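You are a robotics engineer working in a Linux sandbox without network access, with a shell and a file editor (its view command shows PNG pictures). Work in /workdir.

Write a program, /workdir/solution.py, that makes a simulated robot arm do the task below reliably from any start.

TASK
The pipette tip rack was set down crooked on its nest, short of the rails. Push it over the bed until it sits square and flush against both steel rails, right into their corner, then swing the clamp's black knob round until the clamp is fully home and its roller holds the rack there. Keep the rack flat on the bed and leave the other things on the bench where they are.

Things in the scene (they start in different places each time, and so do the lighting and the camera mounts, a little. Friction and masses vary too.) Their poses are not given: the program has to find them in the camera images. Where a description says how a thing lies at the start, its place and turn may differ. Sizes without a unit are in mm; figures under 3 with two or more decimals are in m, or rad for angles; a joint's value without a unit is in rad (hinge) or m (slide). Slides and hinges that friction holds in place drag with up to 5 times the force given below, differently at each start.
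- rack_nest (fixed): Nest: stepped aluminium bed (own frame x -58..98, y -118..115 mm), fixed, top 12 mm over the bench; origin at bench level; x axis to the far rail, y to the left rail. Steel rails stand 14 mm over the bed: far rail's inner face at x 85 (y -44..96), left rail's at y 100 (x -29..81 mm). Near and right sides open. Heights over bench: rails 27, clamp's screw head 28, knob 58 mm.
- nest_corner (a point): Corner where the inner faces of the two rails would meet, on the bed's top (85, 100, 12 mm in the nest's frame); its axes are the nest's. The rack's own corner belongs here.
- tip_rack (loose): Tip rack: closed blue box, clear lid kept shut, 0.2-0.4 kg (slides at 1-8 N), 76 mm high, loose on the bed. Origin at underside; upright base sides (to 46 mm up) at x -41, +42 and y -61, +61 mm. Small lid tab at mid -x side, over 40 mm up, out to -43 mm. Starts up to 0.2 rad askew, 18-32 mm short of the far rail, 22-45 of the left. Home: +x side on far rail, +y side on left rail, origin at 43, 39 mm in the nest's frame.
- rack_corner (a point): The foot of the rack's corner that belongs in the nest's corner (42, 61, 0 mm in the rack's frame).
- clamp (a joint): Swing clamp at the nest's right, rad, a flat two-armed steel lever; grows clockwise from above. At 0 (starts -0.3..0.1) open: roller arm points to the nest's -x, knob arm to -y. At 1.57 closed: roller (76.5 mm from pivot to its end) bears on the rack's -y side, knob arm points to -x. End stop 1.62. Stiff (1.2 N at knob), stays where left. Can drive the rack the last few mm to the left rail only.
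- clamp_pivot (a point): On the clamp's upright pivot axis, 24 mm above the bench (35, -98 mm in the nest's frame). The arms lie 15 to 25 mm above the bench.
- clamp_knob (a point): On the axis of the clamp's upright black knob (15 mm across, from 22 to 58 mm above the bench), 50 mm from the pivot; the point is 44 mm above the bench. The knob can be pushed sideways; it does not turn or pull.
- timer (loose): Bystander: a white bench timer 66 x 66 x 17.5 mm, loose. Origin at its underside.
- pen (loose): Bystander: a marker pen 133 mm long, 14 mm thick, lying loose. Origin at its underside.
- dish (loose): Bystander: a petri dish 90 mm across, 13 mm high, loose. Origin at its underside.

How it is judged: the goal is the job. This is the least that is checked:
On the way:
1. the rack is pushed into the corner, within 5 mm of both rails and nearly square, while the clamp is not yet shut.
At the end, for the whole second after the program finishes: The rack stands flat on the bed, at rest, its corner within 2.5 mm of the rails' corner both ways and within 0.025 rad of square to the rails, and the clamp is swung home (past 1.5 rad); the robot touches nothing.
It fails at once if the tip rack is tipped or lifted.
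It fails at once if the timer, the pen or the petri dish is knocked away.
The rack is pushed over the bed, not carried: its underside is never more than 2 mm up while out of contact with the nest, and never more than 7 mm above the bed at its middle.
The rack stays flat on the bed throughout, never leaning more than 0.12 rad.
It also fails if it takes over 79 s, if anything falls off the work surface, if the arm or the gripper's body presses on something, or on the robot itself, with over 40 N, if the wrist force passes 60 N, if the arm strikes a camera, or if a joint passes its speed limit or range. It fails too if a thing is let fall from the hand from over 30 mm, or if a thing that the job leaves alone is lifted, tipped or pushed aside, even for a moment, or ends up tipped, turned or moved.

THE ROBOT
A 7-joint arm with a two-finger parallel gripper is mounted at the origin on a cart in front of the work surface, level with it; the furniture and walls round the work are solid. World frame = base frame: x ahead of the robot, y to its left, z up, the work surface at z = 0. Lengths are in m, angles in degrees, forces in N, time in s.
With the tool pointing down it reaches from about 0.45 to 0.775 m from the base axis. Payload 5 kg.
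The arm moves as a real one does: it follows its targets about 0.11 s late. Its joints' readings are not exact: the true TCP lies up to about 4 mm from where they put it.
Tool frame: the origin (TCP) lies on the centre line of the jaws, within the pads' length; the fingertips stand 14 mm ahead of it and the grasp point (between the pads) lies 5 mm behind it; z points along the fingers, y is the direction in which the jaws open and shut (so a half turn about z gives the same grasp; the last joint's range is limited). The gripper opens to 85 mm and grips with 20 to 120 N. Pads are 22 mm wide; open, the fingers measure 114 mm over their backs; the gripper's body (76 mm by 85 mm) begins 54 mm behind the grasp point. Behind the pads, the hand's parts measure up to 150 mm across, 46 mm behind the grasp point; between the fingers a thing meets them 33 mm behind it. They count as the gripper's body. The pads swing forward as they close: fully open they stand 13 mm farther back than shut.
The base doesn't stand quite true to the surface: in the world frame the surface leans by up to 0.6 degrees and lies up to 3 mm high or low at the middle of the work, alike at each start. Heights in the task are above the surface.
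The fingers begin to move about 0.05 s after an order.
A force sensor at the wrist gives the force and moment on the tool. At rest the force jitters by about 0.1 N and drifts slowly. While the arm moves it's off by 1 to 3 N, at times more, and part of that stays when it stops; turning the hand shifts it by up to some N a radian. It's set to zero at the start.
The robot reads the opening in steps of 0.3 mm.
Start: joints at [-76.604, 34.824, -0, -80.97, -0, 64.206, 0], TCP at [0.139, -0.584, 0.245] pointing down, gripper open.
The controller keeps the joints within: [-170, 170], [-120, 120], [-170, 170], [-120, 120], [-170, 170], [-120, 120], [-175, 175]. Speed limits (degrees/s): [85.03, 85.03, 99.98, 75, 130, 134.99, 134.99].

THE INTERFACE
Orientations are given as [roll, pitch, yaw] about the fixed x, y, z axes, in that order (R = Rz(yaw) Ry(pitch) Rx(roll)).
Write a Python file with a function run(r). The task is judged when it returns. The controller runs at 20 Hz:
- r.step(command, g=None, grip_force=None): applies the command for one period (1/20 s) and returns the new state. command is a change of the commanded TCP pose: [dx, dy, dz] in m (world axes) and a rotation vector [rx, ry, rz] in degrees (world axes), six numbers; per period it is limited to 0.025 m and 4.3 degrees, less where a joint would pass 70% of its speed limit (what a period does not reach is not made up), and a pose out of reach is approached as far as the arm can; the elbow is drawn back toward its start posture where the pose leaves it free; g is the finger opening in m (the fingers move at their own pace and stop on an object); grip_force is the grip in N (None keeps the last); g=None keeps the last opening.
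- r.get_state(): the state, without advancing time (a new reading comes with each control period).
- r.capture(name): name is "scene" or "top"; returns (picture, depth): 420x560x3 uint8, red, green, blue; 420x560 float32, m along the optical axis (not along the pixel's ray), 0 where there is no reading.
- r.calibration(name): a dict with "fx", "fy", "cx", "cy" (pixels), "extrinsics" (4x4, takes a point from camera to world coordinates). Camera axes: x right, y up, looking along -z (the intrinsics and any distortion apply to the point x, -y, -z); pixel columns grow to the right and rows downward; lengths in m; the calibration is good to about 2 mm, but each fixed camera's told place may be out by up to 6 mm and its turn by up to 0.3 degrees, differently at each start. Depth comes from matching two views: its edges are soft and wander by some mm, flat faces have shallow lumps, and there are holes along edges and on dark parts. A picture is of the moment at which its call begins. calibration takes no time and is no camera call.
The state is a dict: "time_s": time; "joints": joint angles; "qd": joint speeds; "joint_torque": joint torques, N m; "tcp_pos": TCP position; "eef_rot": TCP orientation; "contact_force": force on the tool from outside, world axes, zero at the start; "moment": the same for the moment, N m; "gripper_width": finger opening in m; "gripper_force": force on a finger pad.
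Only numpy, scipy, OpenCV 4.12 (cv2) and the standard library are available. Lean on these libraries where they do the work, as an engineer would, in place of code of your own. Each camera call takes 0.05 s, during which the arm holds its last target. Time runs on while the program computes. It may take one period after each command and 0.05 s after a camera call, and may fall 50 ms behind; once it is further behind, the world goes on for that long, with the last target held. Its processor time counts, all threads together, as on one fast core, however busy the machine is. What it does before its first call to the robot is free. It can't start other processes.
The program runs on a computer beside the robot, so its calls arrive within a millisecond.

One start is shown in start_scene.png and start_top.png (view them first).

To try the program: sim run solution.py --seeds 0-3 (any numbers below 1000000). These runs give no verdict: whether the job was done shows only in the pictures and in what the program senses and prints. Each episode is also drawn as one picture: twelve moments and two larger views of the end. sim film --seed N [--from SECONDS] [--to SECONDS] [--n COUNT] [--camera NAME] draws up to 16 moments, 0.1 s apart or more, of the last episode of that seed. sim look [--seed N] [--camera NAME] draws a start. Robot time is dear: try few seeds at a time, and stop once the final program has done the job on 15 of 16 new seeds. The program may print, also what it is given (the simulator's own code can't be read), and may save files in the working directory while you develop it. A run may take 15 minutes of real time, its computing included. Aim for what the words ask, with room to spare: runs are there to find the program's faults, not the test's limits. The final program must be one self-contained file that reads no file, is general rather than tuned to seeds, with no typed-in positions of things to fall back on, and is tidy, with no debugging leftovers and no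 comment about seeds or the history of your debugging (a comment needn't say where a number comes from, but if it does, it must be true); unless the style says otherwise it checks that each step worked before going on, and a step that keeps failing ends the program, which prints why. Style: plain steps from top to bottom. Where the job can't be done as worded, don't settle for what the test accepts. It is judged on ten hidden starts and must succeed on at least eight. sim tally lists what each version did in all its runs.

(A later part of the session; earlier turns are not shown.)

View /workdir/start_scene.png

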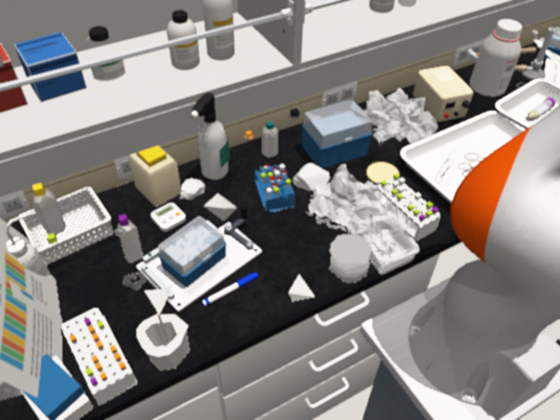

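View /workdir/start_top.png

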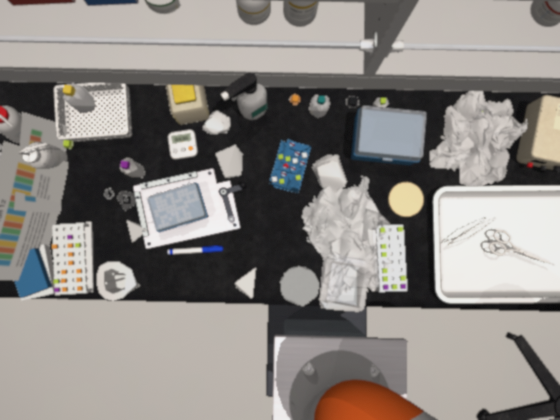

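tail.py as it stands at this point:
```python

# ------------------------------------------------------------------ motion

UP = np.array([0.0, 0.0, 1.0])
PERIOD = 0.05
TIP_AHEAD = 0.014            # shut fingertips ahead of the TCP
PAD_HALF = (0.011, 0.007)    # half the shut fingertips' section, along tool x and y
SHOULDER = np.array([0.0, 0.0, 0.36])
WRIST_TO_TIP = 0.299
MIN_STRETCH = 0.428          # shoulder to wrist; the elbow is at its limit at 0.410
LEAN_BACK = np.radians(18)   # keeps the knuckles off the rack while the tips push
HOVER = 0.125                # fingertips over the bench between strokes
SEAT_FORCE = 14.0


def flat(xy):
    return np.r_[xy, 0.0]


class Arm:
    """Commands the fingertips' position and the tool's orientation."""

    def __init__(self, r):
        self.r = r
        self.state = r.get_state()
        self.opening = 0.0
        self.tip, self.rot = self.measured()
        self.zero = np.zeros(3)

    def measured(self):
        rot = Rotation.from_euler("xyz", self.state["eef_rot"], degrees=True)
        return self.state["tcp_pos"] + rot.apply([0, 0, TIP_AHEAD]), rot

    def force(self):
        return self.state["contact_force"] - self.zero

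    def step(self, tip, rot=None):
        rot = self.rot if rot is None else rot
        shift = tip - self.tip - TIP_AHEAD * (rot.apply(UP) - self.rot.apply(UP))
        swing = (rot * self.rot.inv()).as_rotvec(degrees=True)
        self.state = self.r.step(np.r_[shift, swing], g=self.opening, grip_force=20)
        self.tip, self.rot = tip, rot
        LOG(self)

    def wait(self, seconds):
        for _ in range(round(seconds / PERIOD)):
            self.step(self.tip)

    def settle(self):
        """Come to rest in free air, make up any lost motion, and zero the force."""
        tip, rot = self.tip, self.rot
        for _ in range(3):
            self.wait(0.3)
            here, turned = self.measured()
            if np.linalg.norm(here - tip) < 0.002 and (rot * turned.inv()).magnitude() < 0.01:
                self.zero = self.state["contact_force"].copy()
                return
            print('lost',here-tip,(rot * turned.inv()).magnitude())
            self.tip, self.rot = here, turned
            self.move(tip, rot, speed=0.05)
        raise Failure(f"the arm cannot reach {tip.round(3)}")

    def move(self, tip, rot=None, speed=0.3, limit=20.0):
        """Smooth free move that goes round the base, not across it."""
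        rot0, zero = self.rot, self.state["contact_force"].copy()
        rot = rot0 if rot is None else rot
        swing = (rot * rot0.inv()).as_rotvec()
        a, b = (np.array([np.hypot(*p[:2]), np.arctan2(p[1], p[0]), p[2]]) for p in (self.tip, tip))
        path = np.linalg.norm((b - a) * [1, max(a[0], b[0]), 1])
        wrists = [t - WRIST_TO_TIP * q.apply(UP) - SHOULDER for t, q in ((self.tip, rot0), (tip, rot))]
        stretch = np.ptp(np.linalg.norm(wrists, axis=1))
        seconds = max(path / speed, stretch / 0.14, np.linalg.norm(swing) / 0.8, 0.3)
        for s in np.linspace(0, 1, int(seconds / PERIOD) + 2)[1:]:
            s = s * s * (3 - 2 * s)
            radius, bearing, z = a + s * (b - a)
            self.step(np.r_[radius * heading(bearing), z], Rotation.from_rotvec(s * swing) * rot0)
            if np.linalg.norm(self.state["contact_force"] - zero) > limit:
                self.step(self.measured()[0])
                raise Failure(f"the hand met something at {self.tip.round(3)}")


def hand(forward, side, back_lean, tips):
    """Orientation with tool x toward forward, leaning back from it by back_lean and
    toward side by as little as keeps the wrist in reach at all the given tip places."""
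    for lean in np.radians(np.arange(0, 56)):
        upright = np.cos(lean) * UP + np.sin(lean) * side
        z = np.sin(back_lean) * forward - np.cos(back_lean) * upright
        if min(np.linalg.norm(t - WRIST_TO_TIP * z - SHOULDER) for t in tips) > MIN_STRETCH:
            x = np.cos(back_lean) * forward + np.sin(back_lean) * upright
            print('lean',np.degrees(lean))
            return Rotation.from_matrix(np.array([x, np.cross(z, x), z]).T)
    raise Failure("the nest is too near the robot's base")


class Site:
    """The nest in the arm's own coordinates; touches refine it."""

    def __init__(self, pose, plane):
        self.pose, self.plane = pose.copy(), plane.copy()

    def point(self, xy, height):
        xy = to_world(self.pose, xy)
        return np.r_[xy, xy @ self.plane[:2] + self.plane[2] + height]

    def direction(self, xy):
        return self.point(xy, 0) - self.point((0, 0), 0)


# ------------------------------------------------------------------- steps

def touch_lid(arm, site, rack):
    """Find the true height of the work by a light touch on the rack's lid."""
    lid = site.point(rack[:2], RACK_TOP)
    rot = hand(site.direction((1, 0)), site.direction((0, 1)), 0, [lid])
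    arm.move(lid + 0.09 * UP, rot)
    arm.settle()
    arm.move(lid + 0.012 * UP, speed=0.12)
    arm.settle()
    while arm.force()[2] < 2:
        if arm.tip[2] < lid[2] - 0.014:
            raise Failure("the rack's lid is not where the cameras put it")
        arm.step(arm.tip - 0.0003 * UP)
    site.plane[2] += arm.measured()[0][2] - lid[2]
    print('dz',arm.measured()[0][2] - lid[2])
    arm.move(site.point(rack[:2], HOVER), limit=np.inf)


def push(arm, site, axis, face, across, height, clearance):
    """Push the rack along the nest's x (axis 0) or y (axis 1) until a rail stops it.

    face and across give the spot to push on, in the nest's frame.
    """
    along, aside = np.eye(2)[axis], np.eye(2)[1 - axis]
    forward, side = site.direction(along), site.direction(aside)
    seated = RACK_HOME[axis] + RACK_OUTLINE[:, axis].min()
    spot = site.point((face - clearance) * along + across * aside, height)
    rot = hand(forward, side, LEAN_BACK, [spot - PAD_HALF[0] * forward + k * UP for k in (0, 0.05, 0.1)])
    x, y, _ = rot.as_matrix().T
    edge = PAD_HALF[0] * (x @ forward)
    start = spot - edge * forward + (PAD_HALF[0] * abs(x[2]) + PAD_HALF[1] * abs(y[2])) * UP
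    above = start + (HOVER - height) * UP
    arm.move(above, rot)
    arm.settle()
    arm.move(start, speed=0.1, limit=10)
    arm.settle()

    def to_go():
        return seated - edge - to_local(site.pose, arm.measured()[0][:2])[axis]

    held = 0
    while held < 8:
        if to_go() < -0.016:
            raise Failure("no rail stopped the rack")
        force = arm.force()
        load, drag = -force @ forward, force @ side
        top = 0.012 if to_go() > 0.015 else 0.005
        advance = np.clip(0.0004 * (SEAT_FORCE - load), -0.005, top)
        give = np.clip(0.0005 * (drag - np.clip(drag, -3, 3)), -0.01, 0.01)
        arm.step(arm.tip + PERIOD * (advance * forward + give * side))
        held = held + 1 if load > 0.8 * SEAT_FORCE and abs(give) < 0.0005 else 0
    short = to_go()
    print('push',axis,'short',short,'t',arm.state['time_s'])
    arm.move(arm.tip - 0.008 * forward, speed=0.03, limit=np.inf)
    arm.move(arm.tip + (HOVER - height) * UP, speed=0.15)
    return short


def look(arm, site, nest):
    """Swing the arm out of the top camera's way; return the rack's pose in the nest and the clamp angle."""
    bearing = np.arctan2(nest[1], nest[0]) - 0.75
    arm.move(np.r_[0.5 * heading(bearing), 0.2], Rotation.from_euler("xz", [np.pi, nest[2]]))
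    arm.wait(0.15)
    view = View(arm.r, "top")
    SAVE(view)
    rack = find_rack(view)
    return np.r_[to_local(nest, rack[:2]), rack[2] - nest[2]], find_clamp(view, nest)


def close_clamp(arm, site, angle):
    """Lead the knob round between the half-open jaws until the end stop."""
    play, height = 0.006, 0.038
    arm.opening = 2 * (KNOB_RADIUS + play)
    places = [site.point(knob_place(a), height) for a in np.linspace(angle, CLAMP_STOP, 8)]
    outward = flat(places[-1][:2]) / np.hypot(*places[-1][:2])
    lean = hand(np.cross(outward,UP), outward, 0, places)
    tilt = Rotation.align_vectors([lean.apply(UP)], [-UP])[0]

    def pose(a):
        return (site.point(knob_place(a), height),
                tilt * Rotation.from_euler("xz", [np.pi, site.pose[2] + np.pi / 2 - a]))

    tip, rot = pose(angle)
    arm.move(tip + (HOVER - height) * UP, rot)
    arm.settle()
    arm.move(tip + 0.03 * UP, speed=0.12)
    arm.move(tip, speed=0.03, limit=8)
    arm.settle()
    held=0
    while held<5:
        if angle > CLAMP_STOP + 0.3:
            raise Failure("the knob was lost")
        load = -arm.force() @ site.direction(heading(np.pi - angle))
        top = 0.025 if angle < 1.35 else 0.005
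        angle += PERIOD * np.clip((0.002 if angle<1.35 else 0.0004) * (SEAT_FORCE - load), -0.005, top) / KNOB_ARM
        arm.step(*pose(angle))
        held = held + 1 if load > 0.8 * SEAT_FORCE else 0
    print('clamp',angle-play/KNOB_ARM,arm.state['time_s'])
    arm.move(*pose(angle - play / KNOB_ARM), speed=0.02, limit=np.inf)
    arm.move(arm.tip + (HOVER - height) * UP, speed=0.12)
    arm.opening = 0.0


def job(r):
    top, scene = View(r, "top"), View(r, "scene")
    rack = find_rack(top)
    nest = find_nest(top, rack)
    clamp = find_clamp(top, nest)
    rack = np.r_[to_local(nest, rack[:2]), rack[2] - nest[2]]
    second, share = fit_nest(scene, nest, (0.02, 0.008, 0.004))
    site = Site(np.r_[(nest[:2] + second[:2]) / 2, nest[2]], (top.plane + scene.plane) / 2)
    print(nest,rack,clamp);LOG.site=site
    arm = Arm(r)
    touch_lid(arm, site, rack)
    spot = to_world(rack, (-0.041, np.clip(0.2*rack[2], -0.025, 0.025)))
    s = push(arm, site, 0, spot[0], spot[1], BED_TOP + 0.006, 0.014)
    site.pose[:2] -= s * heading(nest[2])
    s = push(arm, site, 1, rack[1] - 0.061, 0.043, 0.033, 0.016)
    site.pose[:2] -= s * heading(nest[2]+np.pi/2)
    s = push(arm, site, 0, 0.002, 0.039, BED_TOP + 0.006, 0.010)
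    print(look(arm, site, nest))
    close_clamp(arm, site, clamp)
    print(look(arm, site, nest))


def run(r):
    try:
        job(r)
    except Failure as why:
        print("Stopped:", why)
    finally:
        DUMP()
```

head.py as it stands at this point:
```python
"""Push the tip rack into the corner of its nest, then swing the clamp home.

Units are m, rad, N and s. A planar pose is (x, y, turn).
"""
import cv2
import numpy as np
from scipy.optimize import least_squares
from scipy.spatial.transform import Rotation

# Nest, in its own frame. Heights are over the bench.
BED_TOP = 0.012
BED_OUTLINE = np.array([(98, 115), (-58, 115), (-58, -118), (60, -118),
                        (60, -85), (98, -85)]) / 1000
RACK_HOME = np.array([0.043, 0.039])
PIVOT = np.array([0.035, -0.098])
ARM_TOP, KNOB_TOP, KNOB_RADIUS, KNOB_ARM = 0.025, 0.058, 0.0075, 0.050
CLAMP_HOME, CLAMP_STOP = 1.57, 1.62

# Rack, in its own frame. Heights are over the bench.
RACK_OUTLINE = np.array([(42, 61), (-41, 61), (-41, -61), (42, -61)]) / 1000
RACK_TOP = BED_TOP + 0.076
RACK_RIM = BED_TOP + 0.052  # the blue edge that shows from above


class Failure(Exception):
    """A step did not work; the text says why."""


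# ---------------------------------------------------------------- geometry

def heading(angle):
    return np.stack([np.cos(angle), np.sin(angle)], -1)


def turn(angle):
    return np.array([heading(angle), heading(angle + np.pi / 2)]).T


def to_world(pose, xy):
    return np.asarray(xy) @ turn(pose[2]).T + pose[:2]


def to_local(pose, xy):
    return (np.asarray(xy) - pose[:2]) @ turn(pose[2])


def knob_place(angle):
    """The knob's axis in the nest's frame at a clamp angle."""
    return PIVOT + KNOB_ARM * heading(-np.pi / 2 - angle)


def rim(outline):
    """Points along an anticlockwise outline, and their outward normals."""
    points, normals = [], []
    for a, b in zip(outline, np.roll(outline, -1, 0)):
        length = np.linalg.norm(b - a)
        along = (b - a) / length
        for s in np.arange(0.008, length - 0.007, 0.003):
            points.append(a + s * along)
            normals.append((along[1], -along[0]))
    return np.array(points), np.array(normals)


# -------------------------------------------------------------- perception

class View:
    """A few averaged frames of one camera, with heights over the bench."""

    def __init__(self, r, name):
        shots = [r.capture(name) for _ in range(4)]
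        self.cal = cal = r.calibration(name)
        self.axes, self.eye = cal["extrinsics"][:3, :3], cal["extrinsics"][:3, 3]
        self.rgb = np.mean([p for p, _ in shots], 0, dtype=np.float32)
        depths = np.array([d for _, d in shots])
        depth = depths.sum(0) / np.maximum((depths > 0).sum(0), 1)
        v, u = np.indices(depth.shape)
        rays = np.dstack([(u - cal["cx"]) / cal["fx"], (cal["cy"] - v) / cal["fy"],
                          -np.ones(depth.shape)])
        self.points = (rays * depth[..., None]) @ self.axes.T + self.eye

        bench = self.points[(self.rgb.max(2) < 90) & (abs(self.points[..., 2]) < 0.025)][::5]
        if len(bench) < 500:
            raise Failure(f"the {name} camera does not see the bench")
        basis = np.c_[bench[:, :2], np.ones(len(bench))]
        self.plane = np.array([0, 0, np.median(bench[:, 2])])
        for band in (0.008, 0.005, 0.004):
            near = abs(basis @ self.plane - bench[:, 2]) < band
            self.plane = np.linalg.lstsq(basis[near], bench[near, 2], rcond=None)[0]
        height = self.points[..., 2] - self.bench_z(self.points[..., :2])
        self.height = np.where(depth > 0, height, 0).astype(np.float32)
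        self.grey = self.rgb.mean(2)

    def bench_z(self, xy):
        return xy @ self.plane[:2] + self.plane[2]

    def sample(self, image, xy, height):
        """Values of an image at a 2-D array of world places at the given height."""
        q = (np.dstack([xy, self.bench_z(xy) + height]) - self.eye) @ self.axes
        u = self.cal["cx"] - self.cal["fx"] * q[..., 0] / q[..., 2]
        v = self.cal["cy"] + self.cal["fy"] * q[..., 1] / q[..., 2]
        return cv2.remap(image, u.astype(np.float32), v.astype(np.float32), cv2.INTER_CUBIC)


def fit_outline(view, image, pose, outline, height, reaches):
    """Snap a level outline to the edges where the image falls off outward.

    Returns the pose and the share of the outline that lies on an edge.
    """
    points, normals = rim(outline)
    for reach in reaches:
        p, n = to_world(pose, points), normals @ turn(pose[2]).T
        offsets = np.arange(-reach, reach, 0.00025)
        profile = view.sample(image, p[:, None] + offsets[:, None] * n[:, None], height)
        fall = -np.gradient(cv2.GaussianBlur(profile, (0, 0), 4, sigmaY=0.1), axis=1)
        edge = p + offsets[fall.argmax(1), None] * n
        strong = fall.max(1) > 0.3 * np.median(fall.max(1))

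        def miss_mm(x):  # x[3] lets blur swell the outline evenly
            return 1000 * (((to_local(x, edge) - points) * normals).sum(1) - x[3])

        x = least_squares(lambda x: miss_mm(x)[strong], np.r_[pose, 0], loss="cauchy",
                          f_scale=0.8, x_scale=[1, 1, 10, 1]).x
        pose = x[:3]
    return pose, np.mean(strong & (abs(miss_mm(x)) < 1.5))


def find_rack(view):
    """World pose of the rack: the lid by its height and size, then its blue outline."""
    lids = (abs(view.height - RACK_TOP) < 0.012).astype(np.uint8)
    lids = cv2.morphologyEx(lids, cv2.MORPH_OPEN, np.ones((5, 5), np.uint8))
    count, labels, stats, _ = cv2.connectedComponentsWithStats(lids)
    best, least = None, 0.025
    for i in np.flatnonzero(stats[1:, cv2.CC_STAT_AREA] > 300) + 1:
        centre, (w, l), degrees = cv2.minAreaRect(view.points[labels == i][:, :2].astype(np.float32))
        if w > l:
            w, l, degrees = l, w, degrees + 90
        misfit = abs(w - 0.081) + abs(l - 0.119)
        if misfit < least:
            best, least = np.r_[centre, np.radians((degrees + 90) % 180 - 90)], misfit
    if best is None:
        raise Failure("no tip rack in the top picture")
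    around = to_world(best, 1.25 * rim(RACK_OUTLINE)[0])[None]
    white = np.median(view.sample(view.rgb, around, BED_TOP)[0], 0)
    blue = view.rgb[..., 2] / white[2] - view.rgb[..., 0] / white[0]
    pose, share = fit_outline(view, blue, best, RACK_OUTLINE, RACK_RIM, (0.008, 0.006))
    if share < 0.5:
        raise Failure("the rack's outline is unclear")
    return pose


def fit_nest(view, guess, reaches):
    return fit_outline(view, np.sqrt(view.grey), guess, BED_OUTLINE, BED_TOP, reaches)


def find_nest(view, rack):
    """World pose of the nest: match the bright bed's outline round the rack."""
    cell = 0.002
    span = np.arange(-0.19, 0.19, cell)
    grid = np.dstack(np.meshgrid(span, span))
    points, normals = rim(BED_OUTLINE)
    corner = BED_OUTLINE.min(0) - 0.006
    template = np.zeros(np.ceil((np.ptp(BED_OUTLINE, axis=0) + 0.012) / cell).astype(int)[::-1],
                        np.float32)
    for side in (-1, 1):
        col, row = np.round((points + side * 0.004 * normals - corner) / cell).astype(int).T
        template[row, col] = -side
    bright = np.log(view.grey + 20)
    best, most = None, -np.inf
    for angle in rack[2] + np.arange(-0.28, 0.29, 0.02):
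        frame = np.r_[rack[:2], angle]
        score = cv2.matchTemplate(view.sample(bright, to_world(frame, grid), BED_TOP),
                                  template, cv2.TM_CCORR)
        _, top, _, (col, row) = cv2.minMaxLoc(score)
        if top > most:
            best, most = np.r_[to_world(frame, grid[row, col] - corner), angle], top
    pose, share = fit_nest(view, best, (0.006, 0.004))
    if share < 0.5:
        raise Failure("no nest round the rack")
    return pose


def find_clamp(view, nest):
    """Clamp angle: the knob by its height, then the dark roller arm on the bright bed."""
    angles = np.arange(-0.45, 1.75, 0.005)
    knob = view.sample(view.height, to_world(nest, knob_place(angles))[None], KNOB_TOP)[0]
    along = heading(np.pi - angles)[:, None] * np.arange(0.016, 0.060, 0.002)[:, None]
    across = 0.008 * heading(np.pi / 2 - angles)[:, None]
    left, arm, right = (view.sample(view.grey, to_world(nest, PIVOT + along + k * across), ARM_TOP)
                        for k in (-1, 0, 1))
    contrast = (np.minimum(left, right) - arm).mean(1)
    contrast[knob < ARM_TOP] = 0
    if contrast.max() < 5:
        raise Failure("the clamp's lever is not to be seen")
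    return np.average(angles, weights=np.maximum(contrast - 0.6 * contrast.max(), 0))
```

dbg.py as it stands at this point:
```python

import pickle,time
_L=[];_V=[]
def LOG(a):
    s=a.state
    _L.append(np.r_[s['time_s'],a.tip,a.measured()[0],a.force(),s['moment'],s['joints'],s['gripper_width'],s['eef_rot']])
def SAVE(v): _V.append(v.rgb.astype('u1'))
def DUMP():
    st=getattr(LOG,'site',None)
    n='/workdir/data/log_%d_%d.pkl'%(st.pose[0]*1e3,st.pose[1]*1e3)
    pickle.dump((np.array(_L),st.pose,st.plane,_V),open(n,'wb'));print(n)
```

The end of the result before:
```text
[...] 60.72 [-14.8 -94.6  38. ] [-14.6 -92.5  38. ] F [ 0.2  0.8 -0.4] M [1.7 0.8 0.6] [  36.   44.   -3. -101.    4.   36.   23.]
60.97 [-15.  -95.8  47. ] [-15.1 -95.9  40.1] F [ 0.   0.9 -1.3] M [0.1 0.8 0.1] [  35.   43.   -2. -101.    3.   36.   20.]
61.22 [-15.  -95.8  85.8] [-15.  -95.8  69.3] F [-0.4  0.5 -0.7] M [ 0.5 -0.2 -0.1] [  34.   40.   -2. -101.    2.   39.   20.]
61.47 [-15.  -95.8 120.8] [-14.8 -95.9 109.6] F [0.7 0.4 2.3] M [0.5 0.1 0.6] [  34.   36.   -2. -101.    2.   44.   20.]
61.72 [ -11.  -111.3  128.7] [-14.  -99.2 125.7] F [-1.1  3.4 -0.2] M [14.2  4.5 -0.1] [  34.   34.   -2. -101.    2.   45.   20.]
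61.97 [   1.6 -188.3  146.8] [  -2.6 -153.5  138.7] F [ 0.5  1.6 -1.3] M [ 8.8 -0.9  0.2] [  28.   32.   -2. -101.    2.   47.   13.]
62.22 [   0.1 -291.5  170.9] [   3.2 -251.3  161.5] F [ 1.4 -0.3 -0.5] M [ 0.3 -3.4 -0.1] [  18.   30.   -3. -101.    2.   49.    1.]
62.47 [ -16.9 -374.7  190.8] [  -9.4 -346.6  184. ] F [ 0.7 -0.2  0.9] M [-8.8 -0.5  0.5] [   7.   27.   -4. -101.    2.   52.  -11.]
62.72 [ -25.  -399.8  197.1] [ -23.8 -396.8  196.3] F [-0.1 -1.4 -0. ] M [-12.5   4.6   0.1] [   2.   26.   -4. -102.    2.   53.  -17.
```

```bash
cd /workdir; python3 - <<'E'
s=open('head.py').read()
s=s.replace('''    rack = find_rack''','XX') 
s=s.replace('''RACK_OUTLINE = np.array([(42, 61), (-41, 61), (-41, -61), (42, -61)]) / 1000
''','''RACK_OUTLINE = np.array([(42, 61), (-41, 61), (-41, -61), (42, -61)]) / 1000
RACK_FACES = RACK_OUTLINE.min(0)  # the near and the right side, which get pushed
''')
s=s.replace('''

class Failure''','''
# Robot.
UP = np.array([0.0, 0.0, 1.0])
PERIOD = 0.05
SHOULDER = np.array([0.0, 0.0, 0.36])
WRIST_TO_TIP, TCP_TO_TIP = 0.299, 0.014
TIP_HALF_X, TIP_HALF_Y = 0.011, 0.007  # half the section of the shut fingertips
MIN_STRETCH = 0.428  # shoulder to wrist; the elbow meets its limit at 0.410

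# How the job is done.
LEAN_BACK = np.radians(18)  # keeps the knuckles off the rack while the tips push
HOVER = 0.125               # fingertips over the bench between strokes
LOW = BED_TOP + 0.006       # fingertips for a push on the near side
OVER_CLAMP = 0.033          # fingertips for a push on the right side
SEAT_FORCE = 14.0           # more than the rack or the clamp drags with
LAST_RETRY = 50.0           # later than this, another round of pushes would overrun


class Failure''',1)
open('head.py','w').write(s)
E
cat > tail.py <<'E'

def rack_in_nest(rack, nest):
    return np.r_[to_local(nest, rack[:2]), rack[2] - nest[2]]


class Site:
    """The nest and the bench plane in the arm's own coordinates; touches refine them."""

    def __init__(self, pose, plane):
        self.pose, self.plane = pose, plane

    def point(self, xy, height):
        xy = to_world(self.pose, xy)
        return np.r_[xy, xy @ self.plane[:2] + self.plane[2] + height]

    def direction(self, xy):
        return self.point(xy, 0) - self.point((0, 0), 0)


# ------------------------------------------------------------------ motion

def stretch(tip, rot):
    """Distance from the shoulder to the wrist."""
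    return np.linalg.norm(tip - WRIST_TO_TIP * rot.apply(UP) - SHOULDER)


def pointing_down(yaw):
    return Rotation.from_euler("xz", [np.pi, yaw])


def least_lean(rot, toward, tips):
    """The smallest tilt of the wrist toward a direction that puts the tips in reach,
    at their own height and at any height up to the hover."""
    for angle in np.radians(np.arange(0, 56, 2)):
        lean = Rotation.from_rotvec(angle * np.cross(UP, toward))
        if all(stretch(np.r_[tip[:2], z], lean * rot) > MIN_STRETCH
               for tip in tips for z in np.linspace(tip[2], HOVER, 3)):
            print('lean',np.degrees(angle).round()) #DBG
            return lean
    raise Failure("the nest is too near the robot's base")


class Arm:
    """Commands the place of the shut fingertips and the tool's orientation."""

    def __init__(self, r):
        self.r = r
        self.state = r.get_state()
        self.tip, self.rot = self.measured()
        self.opening = 0.0
        self.zero = np.zeros(3)

    def measured(self):
        rot = Rotation.from_euler("xyz", self.state["eef_rot"], degrees=True)
        return self.state["tcp_pos"] + TCP_TO_TIP * rot.apply(UP), rot

    def force(self):
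        return self.state["contact_force"] - self.zero

    def step(self, tip, rot=None):
        rot = self.rot if rot is None else rot
        shift = tip - self.tip - TCP_TO_TIP * (rot.apply(UP) - self.rot.apply(UP))
        swing = (rot * self.rot.inv()).as_rotvec(degrees=True)
        self.state = self.r.step(np.r_[shift, swing], g=self.opening, grip_force=20)
        self.tip, self.rot = tip, rot
        LOG(self) #DBG

    def wait(self, seconds):
        for _ in range(round(seconds / PERIOD)):
            self.step(self.tip)

    def move(self, tip, rot=None, speed=0.3, limit=20.0):
        """Smooth move that goes round the base; a force over the limit stops the job."""
        tip0, rot0, force0 = self.tip, self.rot, self.force()
        rot = rot0 if rot is None else rot
        swing = (rot * rot0.inv()).as_rotvec()
        a, b = (np.array([np.hypot(*p[:2]), np.arctan2(p[1], p[0]), p[2]]) for p in (tip0, tip))
        seconds = max(np.linalg.norm((b - a) * [1, max(a[0], b[0]), 1]) / speed,
                      abs(stretch(tip, rot) - stretch(tip0, rot0)) / 0.14,
                      np.linalg.norm(swing) / 0.8, 0.25)
        for s in np.linspace(0, 1, int(seconds / PERIOD) + 2)[1:]:
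            s = s * s * (3 - 2 * s)
            radius, bearing, z = a + s * (b - a)
            self.step(np.r_[radius * heading(bearing), z], Rotation.from_rotvec(s * swing) * rot0)
            if np.linalg.norm(self.force() - force0) > limit:
                self.step(*self.measured())
                raise Failure(f"the hand met something at {self.tip.round(3)}")

    def go(self, tip, rot=None, speed=0.3, limit=20.0):
        """Move, make up any motion the controller dropped, and zero the force at rest."""
        rot = self.rot if rot is None else rot
        for _ in range(3):
            self.move(tip, rot, speed, limit)
            self.wait(0.25)
            here, turned = self.measured()
            if np.linalg.norm(here - tip) < 0.0015 and (rot * turned.inv()).magnitude() < 0.01:
                self.zero = self.state["contact_force"].copy()
                return
            print('lost',here-tip,(rot * turned.inv()).magnitude(),self.state['time_s']) #DBG
            self.wait(0.15)
            self.tip, self.rot = self.measured()
            speed = min(speed, 0.08)
        raise Failure(f"the arm cannot reach {tip.round(3)}")


def feed(load, speed):
    """Advance for one period: full speed unloaded, none at the seating force."""
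    return PERIOD * speed * np.clip(1 - load / SEAT_FORCE, -0.5, 1)


# ------------------------------------------------------------------- steps

def survey(r):
    """Find the nest, the rack and the clamp. The two cameras' placement errors are averaged."""
    top, scene = View(r, "top"), View(r, "scene")
    rack = find_rack(top)
    nest = find_nest(top, rack)
    second, share = fit_nest(scene, nest, (0.020, 0.008, 0.004))
    agree = share > 0.4 and abs(second[2] - nest[2]) < 0.03
    place = (nest[:2] + second[:2]) / 2 if agree else nest[:2]
    site = Site(np.r_[place, nest[2]], (top.plane + scene.plane) / 2)
    return nest, site, rack_in_nest(rack, nest), find_clamp(top, nest)


def touch_lid(arm, site, rack):
    """Find the true height of the work by a light touch on the rack's lid."""
    lid = site.point(rack[:2], RACK_TOP)
    rot = pointing_down(site.pose[2])
    arm.go(lid + 0.08 * UP, least_lean(rot, np.r_[lid[:2], 0] / np.hypot(*lid[:2]), [lid]) * rot)
    arm.go(lid + 0.011 * UP, speed=0.12, limit=10)
    while arm.force()[2] < 2:
        if arm.tip[2] < lid[2] - 0.014:
            raise Failure("the rack's lid is not where the cameras put it")
        arm.step(arm.tip - PERIOD * 0.005 * UP)
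    site.plane[2] += arm.measured()[0][2] - lid[2]
    print('dz',arm.measured()[0][2] - lid[2]) #DBG
    arm.move(site.point(rack[:2], HOVER), speed=0.12, limit=np.inf)


def push(arm, site, axis, spot, clearance, doubt):
    """Push the rack along the nest's x (axis 0) or y (axis 1) until the rail stops it.

    spot is the place on the rack's side, in the nest's frame; the fingertips come down
    clearance short of it and slow down doubt short of the expected stop.
    Returns how far short of that stop the rack's side ended.
    """
    along, aside = np.eye(2)[axis], np.eye(2)[1 - axis]
    forward, side = site.direction(along), site.direction(aside)
    height = (LOW, OVER_CLAMP)[axis]
    edge = TIP_HALF_X * np.cos(LEAN_BACK)
    start = site.point(spot - (clearance + edge) * along, height)
    rot = pointing_down(site.pose[2] + axis * np.pi / 2) * Rotation.from_euler("y", LEAN_BACK)
    rot = least_lean(rot, side, [start]) * rot
    lowest = abs(rot.as_matrix()[2, :2]) @ (TIP_HALF_X, TIP_HALF_Y)
    arm.go(start + (HOVER - height) * UP, rot)
    arm.go(start + lowest * UP, speed=0.1, limit=10)

    held, deadline = 0, arm.state["time_s"] + 14
    while held < 6:
        reached = to_local(site.pose, arm.measured()[0][:2])[axis] + edge
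        short = RACK_HOME[axis] + RACK_FACES[axis] - reached
        if short < -0.018 or arm.state["time_s"] > deadline:
            raise Failure("the rack did not come to rest against the rail")
        load, drag = -arm.force() @ forward, arm.force() @ side
        # Giving way sideways lets a crooked rack turn square instead of wedging.
        give = np.clip(0.0005 * (drag - np.clip(drag, -3, 3)), -0.005, 0.005)
        speed = 0.015 if short > doubt and load < SEAT_FORCE / 2 else 0.006
        arm.step(arm.tip + feed(load, speed) * forward + PERIOD * give * side)
        held = held + 1 if load > 0.8 * SEAT_FORCE and abs(give) < 0.0005 else 0
    s=arm.state;z=arm.rot.apply(UP);F=arm.force();M=s['moment']-LOG.m0;print('push',axis,'short %.4f t %.1f'%(short,s['time_s']),'F',F.round(1),'lever %.3f'%((M-np.cross(.011*arm.rot.apply([1,0,0]),F))@np.cross(z,F)/np.sum(np.cross(z,F)**2))) #DBG
    arm.move(arm.tip - 0.008 * forward, speed=0.03, limit=np.inf)
    arm.move(arm.tip + (HOVER - height) * UP, speed=0.15)
    return short


def push_into_corner(arm, site, rack):
    """Far rail, left rail, far rail again. The stops tell where the nest really is."""
    # Pushing on the half that lags behind turns the rack square on its way.
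    offset = np.clip(0.2 * rack[2], -0.025, 0.025)
    spot = to_world(rack, (RACK_FACES[0], offset))
    short = push(arm, site, 0, spot, clearance=0.014, doubt=0.012)
    site.pose[:2] = to_world(site.pose, (-short, 0))

    right_side = spot[1] - offset + RACK_FACES[1]
    short = push(arm, site, 1, np.r_[RACK_HOME[0], right_side], clearance=0.016, doubt=0.012)
    site.pose[:2] = to_world(site.pose, (0, -short))

    push(arm, site, 0, RACK_HOME + (RACK_FACES[0], 0), clearance=0.008, doubt=0.005)


def look(arm, nest):
    """Swing out of the top camera's way; return the rack's pose in the nest and the clamp angle."""
    bearing = np.arctan2(nest[1], nest[0]) - 0.7
    arm.go(np.r_[0.5 * heading(bearing), 0.2], pointing_down(nest[2]))
    view = View(arm.r, "top")
    SAVE(view,nest) #DBG
    print('look',rack_in_nest(find_rack(view), nest).round(4), find_clamp(view, nest).round(3),arm.state['time_s']) #DBG
    return rack_in_nest(find_rack(view), nest), find_clamp(view, nest)


def is_home(rack):
    """Flush and square, as far as the camera can tell."""
    return abs(rack[:2] - RACK_HOME).max() < 0.004 and abs(rack[2]) < 0.025


def swing_clamp(arm, site, angle):
    """Lead the knob round, loose between the jaws, until the lever meets its end stop."""
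    play, height = 0.007, 0.038
    arc = [site.point(knob_place(a), height) for a in np.linspace(angle, CLAMP_STOP, 6)]
    outward = np.r_[arc[-1][:2], 0] / np.hypot(*arc[-1][:2])
    lean = least_lean(pointing_down(0), outward, arc)

    def at(a):
        return site.point(knob_place(a), height), lean * pointing_down(site.pose[2] + np.pi / 2 - a)

    arm.opening = 2 * (KNOB_RADIUS + play)
    tip, rot = at(angle)
    arm.go(tip + (HOVER - height) * UP, rot)
    arm.move(tip + 0.028 * UP, speed=0.12)
    arm.go(tip, speed=0.03, limit=8)

    held, deadline = 0, arm.state["time_s"] + 14
    while held < 4:
        lever = angle - play / KNOB_ARM
        if lever > CLAMP_STOP + 0.15 or arm.state["time_s"] > deadline:
            print("The clamp's end stop was not felt.")
            break
        load = -arm.force() @ site.direction(heading(np.pi - angle))
        angle += feed(load, 0.028 if lever < CLAMP_HOME - 0.15 else 0.008) / KNOB_ARM
        arm.step(*at(angle))
        held = held + 1 if load > 0.8 * SEAT_FORCE else 0
    print('clamp',lever,arm.state['time_s'],arm.force().round(1)) #DBG
    arm.move(*at(angle - play / KNOB_ARM), speed=0.02, limit=np.inf)
    arm.move(arm.tip - 0.03 * arm.rot.apply(UP), speed=0.1)
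    arm.move(np.r_[arm.tip[:2], HOVER], speed=0.15)
    arm.opening = 0.0


def job(r):
    nest, site, rack, clamp = survey(r)
    print(nest.round(3),rack.round(3),clamp.round(3));LOG.site=site #DBG
    arm = Arm(r)
    touch_lid(arm, site, rack)

    for _ in range(2):
        push_into_corner(arm, site, rack)
        rack, clamp = look(arm, nest)
        if is_home(rack) or arm.state["time_s"] > LAST_RETRY:
            break
    if not is_home(rack):
        raise Failure(f"the rack will not seat in the corner; it stands at {rack.round(4)}")

    for _ in range(2):
        swing_clamp(arm, site, clamp)
        rack, clamp = look(arm, nest)
        if clamp > CLAMP_HOME - 0.03:
            break
    else:
        raise Failure(f"the clamp will not close; it stands at {clamp:.2f} rad")
    if not is_home(rack):
        raise Failure(f"the rack shifted under the clamp, to {rack.round(4)}")
    print(f"Done: the rack is in the corner and the clamp stands at {clamp:.2f} rad.")


def run(r):
    try:
        job(r)
    except Failure as why:
        print("Stopped:", why)
    DUMP() #DBG
E
cat > dbg.py <<'E'

import pickle,time
_L=[];_V=[]
def LOG(a):
    s=a.state
    if getattr(LOG,'z',None) is not a.zero: LOG.z=a.zero;LOG.m0=s['moment'].copy()
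    _L.append(np.r_[s['time_s'],a.tip,a.measured()[0],a.force(),s['moment'],s['joints'],s['gripper_width'],s['eef_rot']])
def SAVE(v,nest): _V.append((dict(v.__dict__),nest))
def DUMP():
    st=getattr(LOG,'site',None)
    n='/workdir/data/log_%d_%d.pkl'%(st.pose[0]*1e3,st.pose[1]*1e3)
    L=np.array(_L);print('joints',L[:,13:20].min(0).round(),L[:,13:20].max(0).round())
    pickle.dump((L,st.pose,st.plane,_V),open(n,'wb'));print(n)
E
rm data/log*; cat head.py tail.py dbg.py > dev.py; sim run dev.py --seeds 1,12,21
```

```text
seed 1: ran (52.33 s, 0.33 s of it while the program computed)
  peaks (forces smoothed over 0.04 s; joint_speed as a share of its limit): {'wrist_N': 16.9, 'joint_speed': 0.7}
  printed:
    [0.339 0.277 0.362] [ 0.015  0.004 -0.038] -0.051
    lean 0.0
    dz 0.0012601144861602853
    lean 44.0
    lost [ 0.00421223  0.001779   -0.00094257] 0.06568718924494307 9.4833
    push 0 short 0.0001 t 15.9 F [-14.4  -2.8   5. ] lever 0.215
    lean 0.0
    lost [0.01142765 0.0500476  0.00119228] 0.30974967009829024 19.3333
    push 1 short 0.0042 t 25.8 F [  2.  -13.9   5.5] lever 0.212
    lean 28.0
    lost [0.04651947 0.00750002 0.00274464] 0.3576985692741567 29.0833
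    push 0 short 0.0001 t 33.0 F [-13.7  -2.2   5.5] lever 0.214
    lost [-0.04192788  0.07308639 -0.01645091] 0.13074733238666622 35.6333
    look [ 0.0426  0.0392 -0.0001] -0.051 37.1833
    lean 6.0
    clamp 1.6041929242882393 48.4583 [  9.5 -13.2  -6.3]
    look [ 0.0426  0.039  -0.0001] 1.609 50.7583
    Done: the rack is in the corner and the clamp stands at 1.61 rad.
    joints [ -77.   22.  -46. -120.  -46.   21.  -98.] [102.  55.  38. -81.  15.  64.  85.]
    /workdir/data/log_345_270.pkl
seed 12: ran (47.9 s, 0.3 s of it while the program computed)
  peaks (forces smoothed over 0.04 s; joint_speed as a share of its limit): {'wrist_N': 18.27, 'joint_speed': 0.66}
  printed:
    [0.482 0.352 0.256] [0.022 0.003 0.122] -0.031
    lean 0.0
    dz -0.00017801981173239112
    lean 0.0
    push 0 short -0.0030 t 15.7 F [-13.6  -4.9  10.9] lever 0.217
    lean 0.0
    push 1 short 0.0019 t 25.7 F [  1.5 -13.9   6.8] lever 0.211
    lean 0.0
    push 0 short 0.0000 t 31.6 F [-13.9  -3.7  11. ] lever 0.213
    look [0.0411 0.0386 0.007 ] -0.031 34.5083
    lean 0.0
    clamp 1.6064296354411896 43.925 [  7.4 -13.4   0.2]
    look [0.0409 0.0385 0.0067] 1.588 46.325
    Done: the rack is in the corner and the clamp stands at 1.59 rad.
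    joints [ -77.   25.  -26. -109.  -12.   12.  -92.] [ 64.  54.  33. -81.  19.  64.  43.]
    /workdir/data/log_482_348.pkl
seed 21: ran (78.66 s, 0.41 s of it while the program computed)
  peaks (forces smoothed over 0.04 s; joint_speed as a share of its limit): {'wrist_N': 17.28, 'joint_speed': 0.7}
  printed:
    [0.353 0.371 0.053] [ 0.009 -0.004  0.252] -0.049
    lean 0.0
    dz -0.005735780914738489
    lean 2.0
    lost [ 0.00372154 -0.00047639 -0.0001437 ] 0.0166477640588665 10.6917
    push 0 short 0.0006 t 17.9 F [-14.8   0.6   6.5] lever 0.212
    lean 0.0
    lost [-0.00388457  0.01407138  0.00012815] 0.16282583384205265 21.1917
    push 1 short 0.0033 t 29.0 F [ -0.6 -14.4   9.2] lever 0.212
    lean 0.0
    lost [ 0.00381139 -0.00438583 -0.00030494] 0.09096391740082396 32.1917
    push 0 short -0.0002 t 35.5 F [-14.   -0.8   8.1] lever 0.214
    lost [-0.00783465  0.01348905 -0.00282895] 0.012337570303847764 38.2417
    look [0.0424 0.0331 0.0015] -0.072 38.9417
    lean 0.0
    lost [ 0.01174214 -0.01748209  0.0037295 ] 0.017096674596787563 40.8167
    push 0 short -0.0001 t 45.3 F [-14.8  -0.7   8.1] lever 0.218
    lean 0.0
    lost [-0.00429526  0.00590591 -0.00022647] 0.10573939379440295 48.6167
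    push 1 short -0.0001 t 53.5 F [  0.5 -14.5   7.9] lever 0.209
    lean 0.0
    lost [ 0.00404682 -0.00457207 -0.00027826] 0.09662432947010932 56.7167
    push 0 short -0.0000 t 60.1 F [-13.6  -0.8   8.1] lever 0.217
    lost [-0.0080646   0.01392292 -0.00290447] 0.012712297179433979 62.8167
    look [0.0424 0.0382 0.0044] -0.072 63.5167
    lean 2.0
    clamp 1.6144362738764437 74.6833 [  5.1 -15.2  -4.5]
    look [0.0424 0.0334 0.0011] 1.611 77.0833
    Stopped: the rack shifted under the clamp, to [0.0424 0.0334 0.0011]
    joints [ -77.   25.  -33. -120.  -23.   16.  -68.] [ 85.  46.  42. -81.  15.  64.  82.]
    /workdir/data/log_350_365.pkl
seed 1 drawn, picture: /workdir/pics/film_29_1.png
seed 12 drawn, picture: /workdir/pics/film_29_12.png
seed 21 drawn, picture: /workdir/pics/film_29_21.png
3 run
```

```bash
cd /workdir; cat > e.py <<'E'
import pickle,glob
from head import *
def views():
    for f in sorted(glob.glob('data/log*')):
        for d,nest in pickle.load(open(f,'rb'))[3]:
            V=View.__new__(View);V.__dict__=d;yield f,V,nest
if __name__=='__main__':
  A=[]
  for f,V,nest in views():
    best=np.r_[to_world(nest,RACK_HOME),nest[2]]
    around = to_world(best, 1.25 * rim(RACK_OUTLINE)[0])[None]
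    white = np.median(V.sample(V.rgb, around, BED_TOP)[0], 0)
    blue = V.rgb[..., 2] / white[2] - V.rgb[..., 0] / white[0]
    i,j=np.mgrid[:260,:360];xy=to_world(best,np.dstack([.065-i*.0005,.09-j*.0005]))
    im=np.clip(V.sample(V.rgb,xy,RACK_RIM)[...,::-1],0,255).astype('u1').copy()
    bb=cv2.applyColorMap(np.clip((V.sample(blue,xy,RACK_RIM)+.05)*900,0,255).astype('u1'),cv2.COLORMAP_TURBO)
    hh=cv2.applyColorMap(np.clip(V.sample(V.height,xy,RACK_RIM)*2500,0,255).astype('u1'),cv2.COLORMAP_TURBO)
    for m in(im,bb,hh):
        for p in RACK_OUTLINE: cv2.drawMarker(m,(int((.09-p[1])*2e3),int((.065-p[0])*2e3)),(0,0,255),markerSize=30)
    A.append(np.vstack([im,bb,hh]))
  cv2.imwrite('a.png',np.hstack([A[i] for i in (1,2,3,4,6)]))
E
python3 e.py
```

View /workdir/a.png

View /workdir/pics/film_29_1.png

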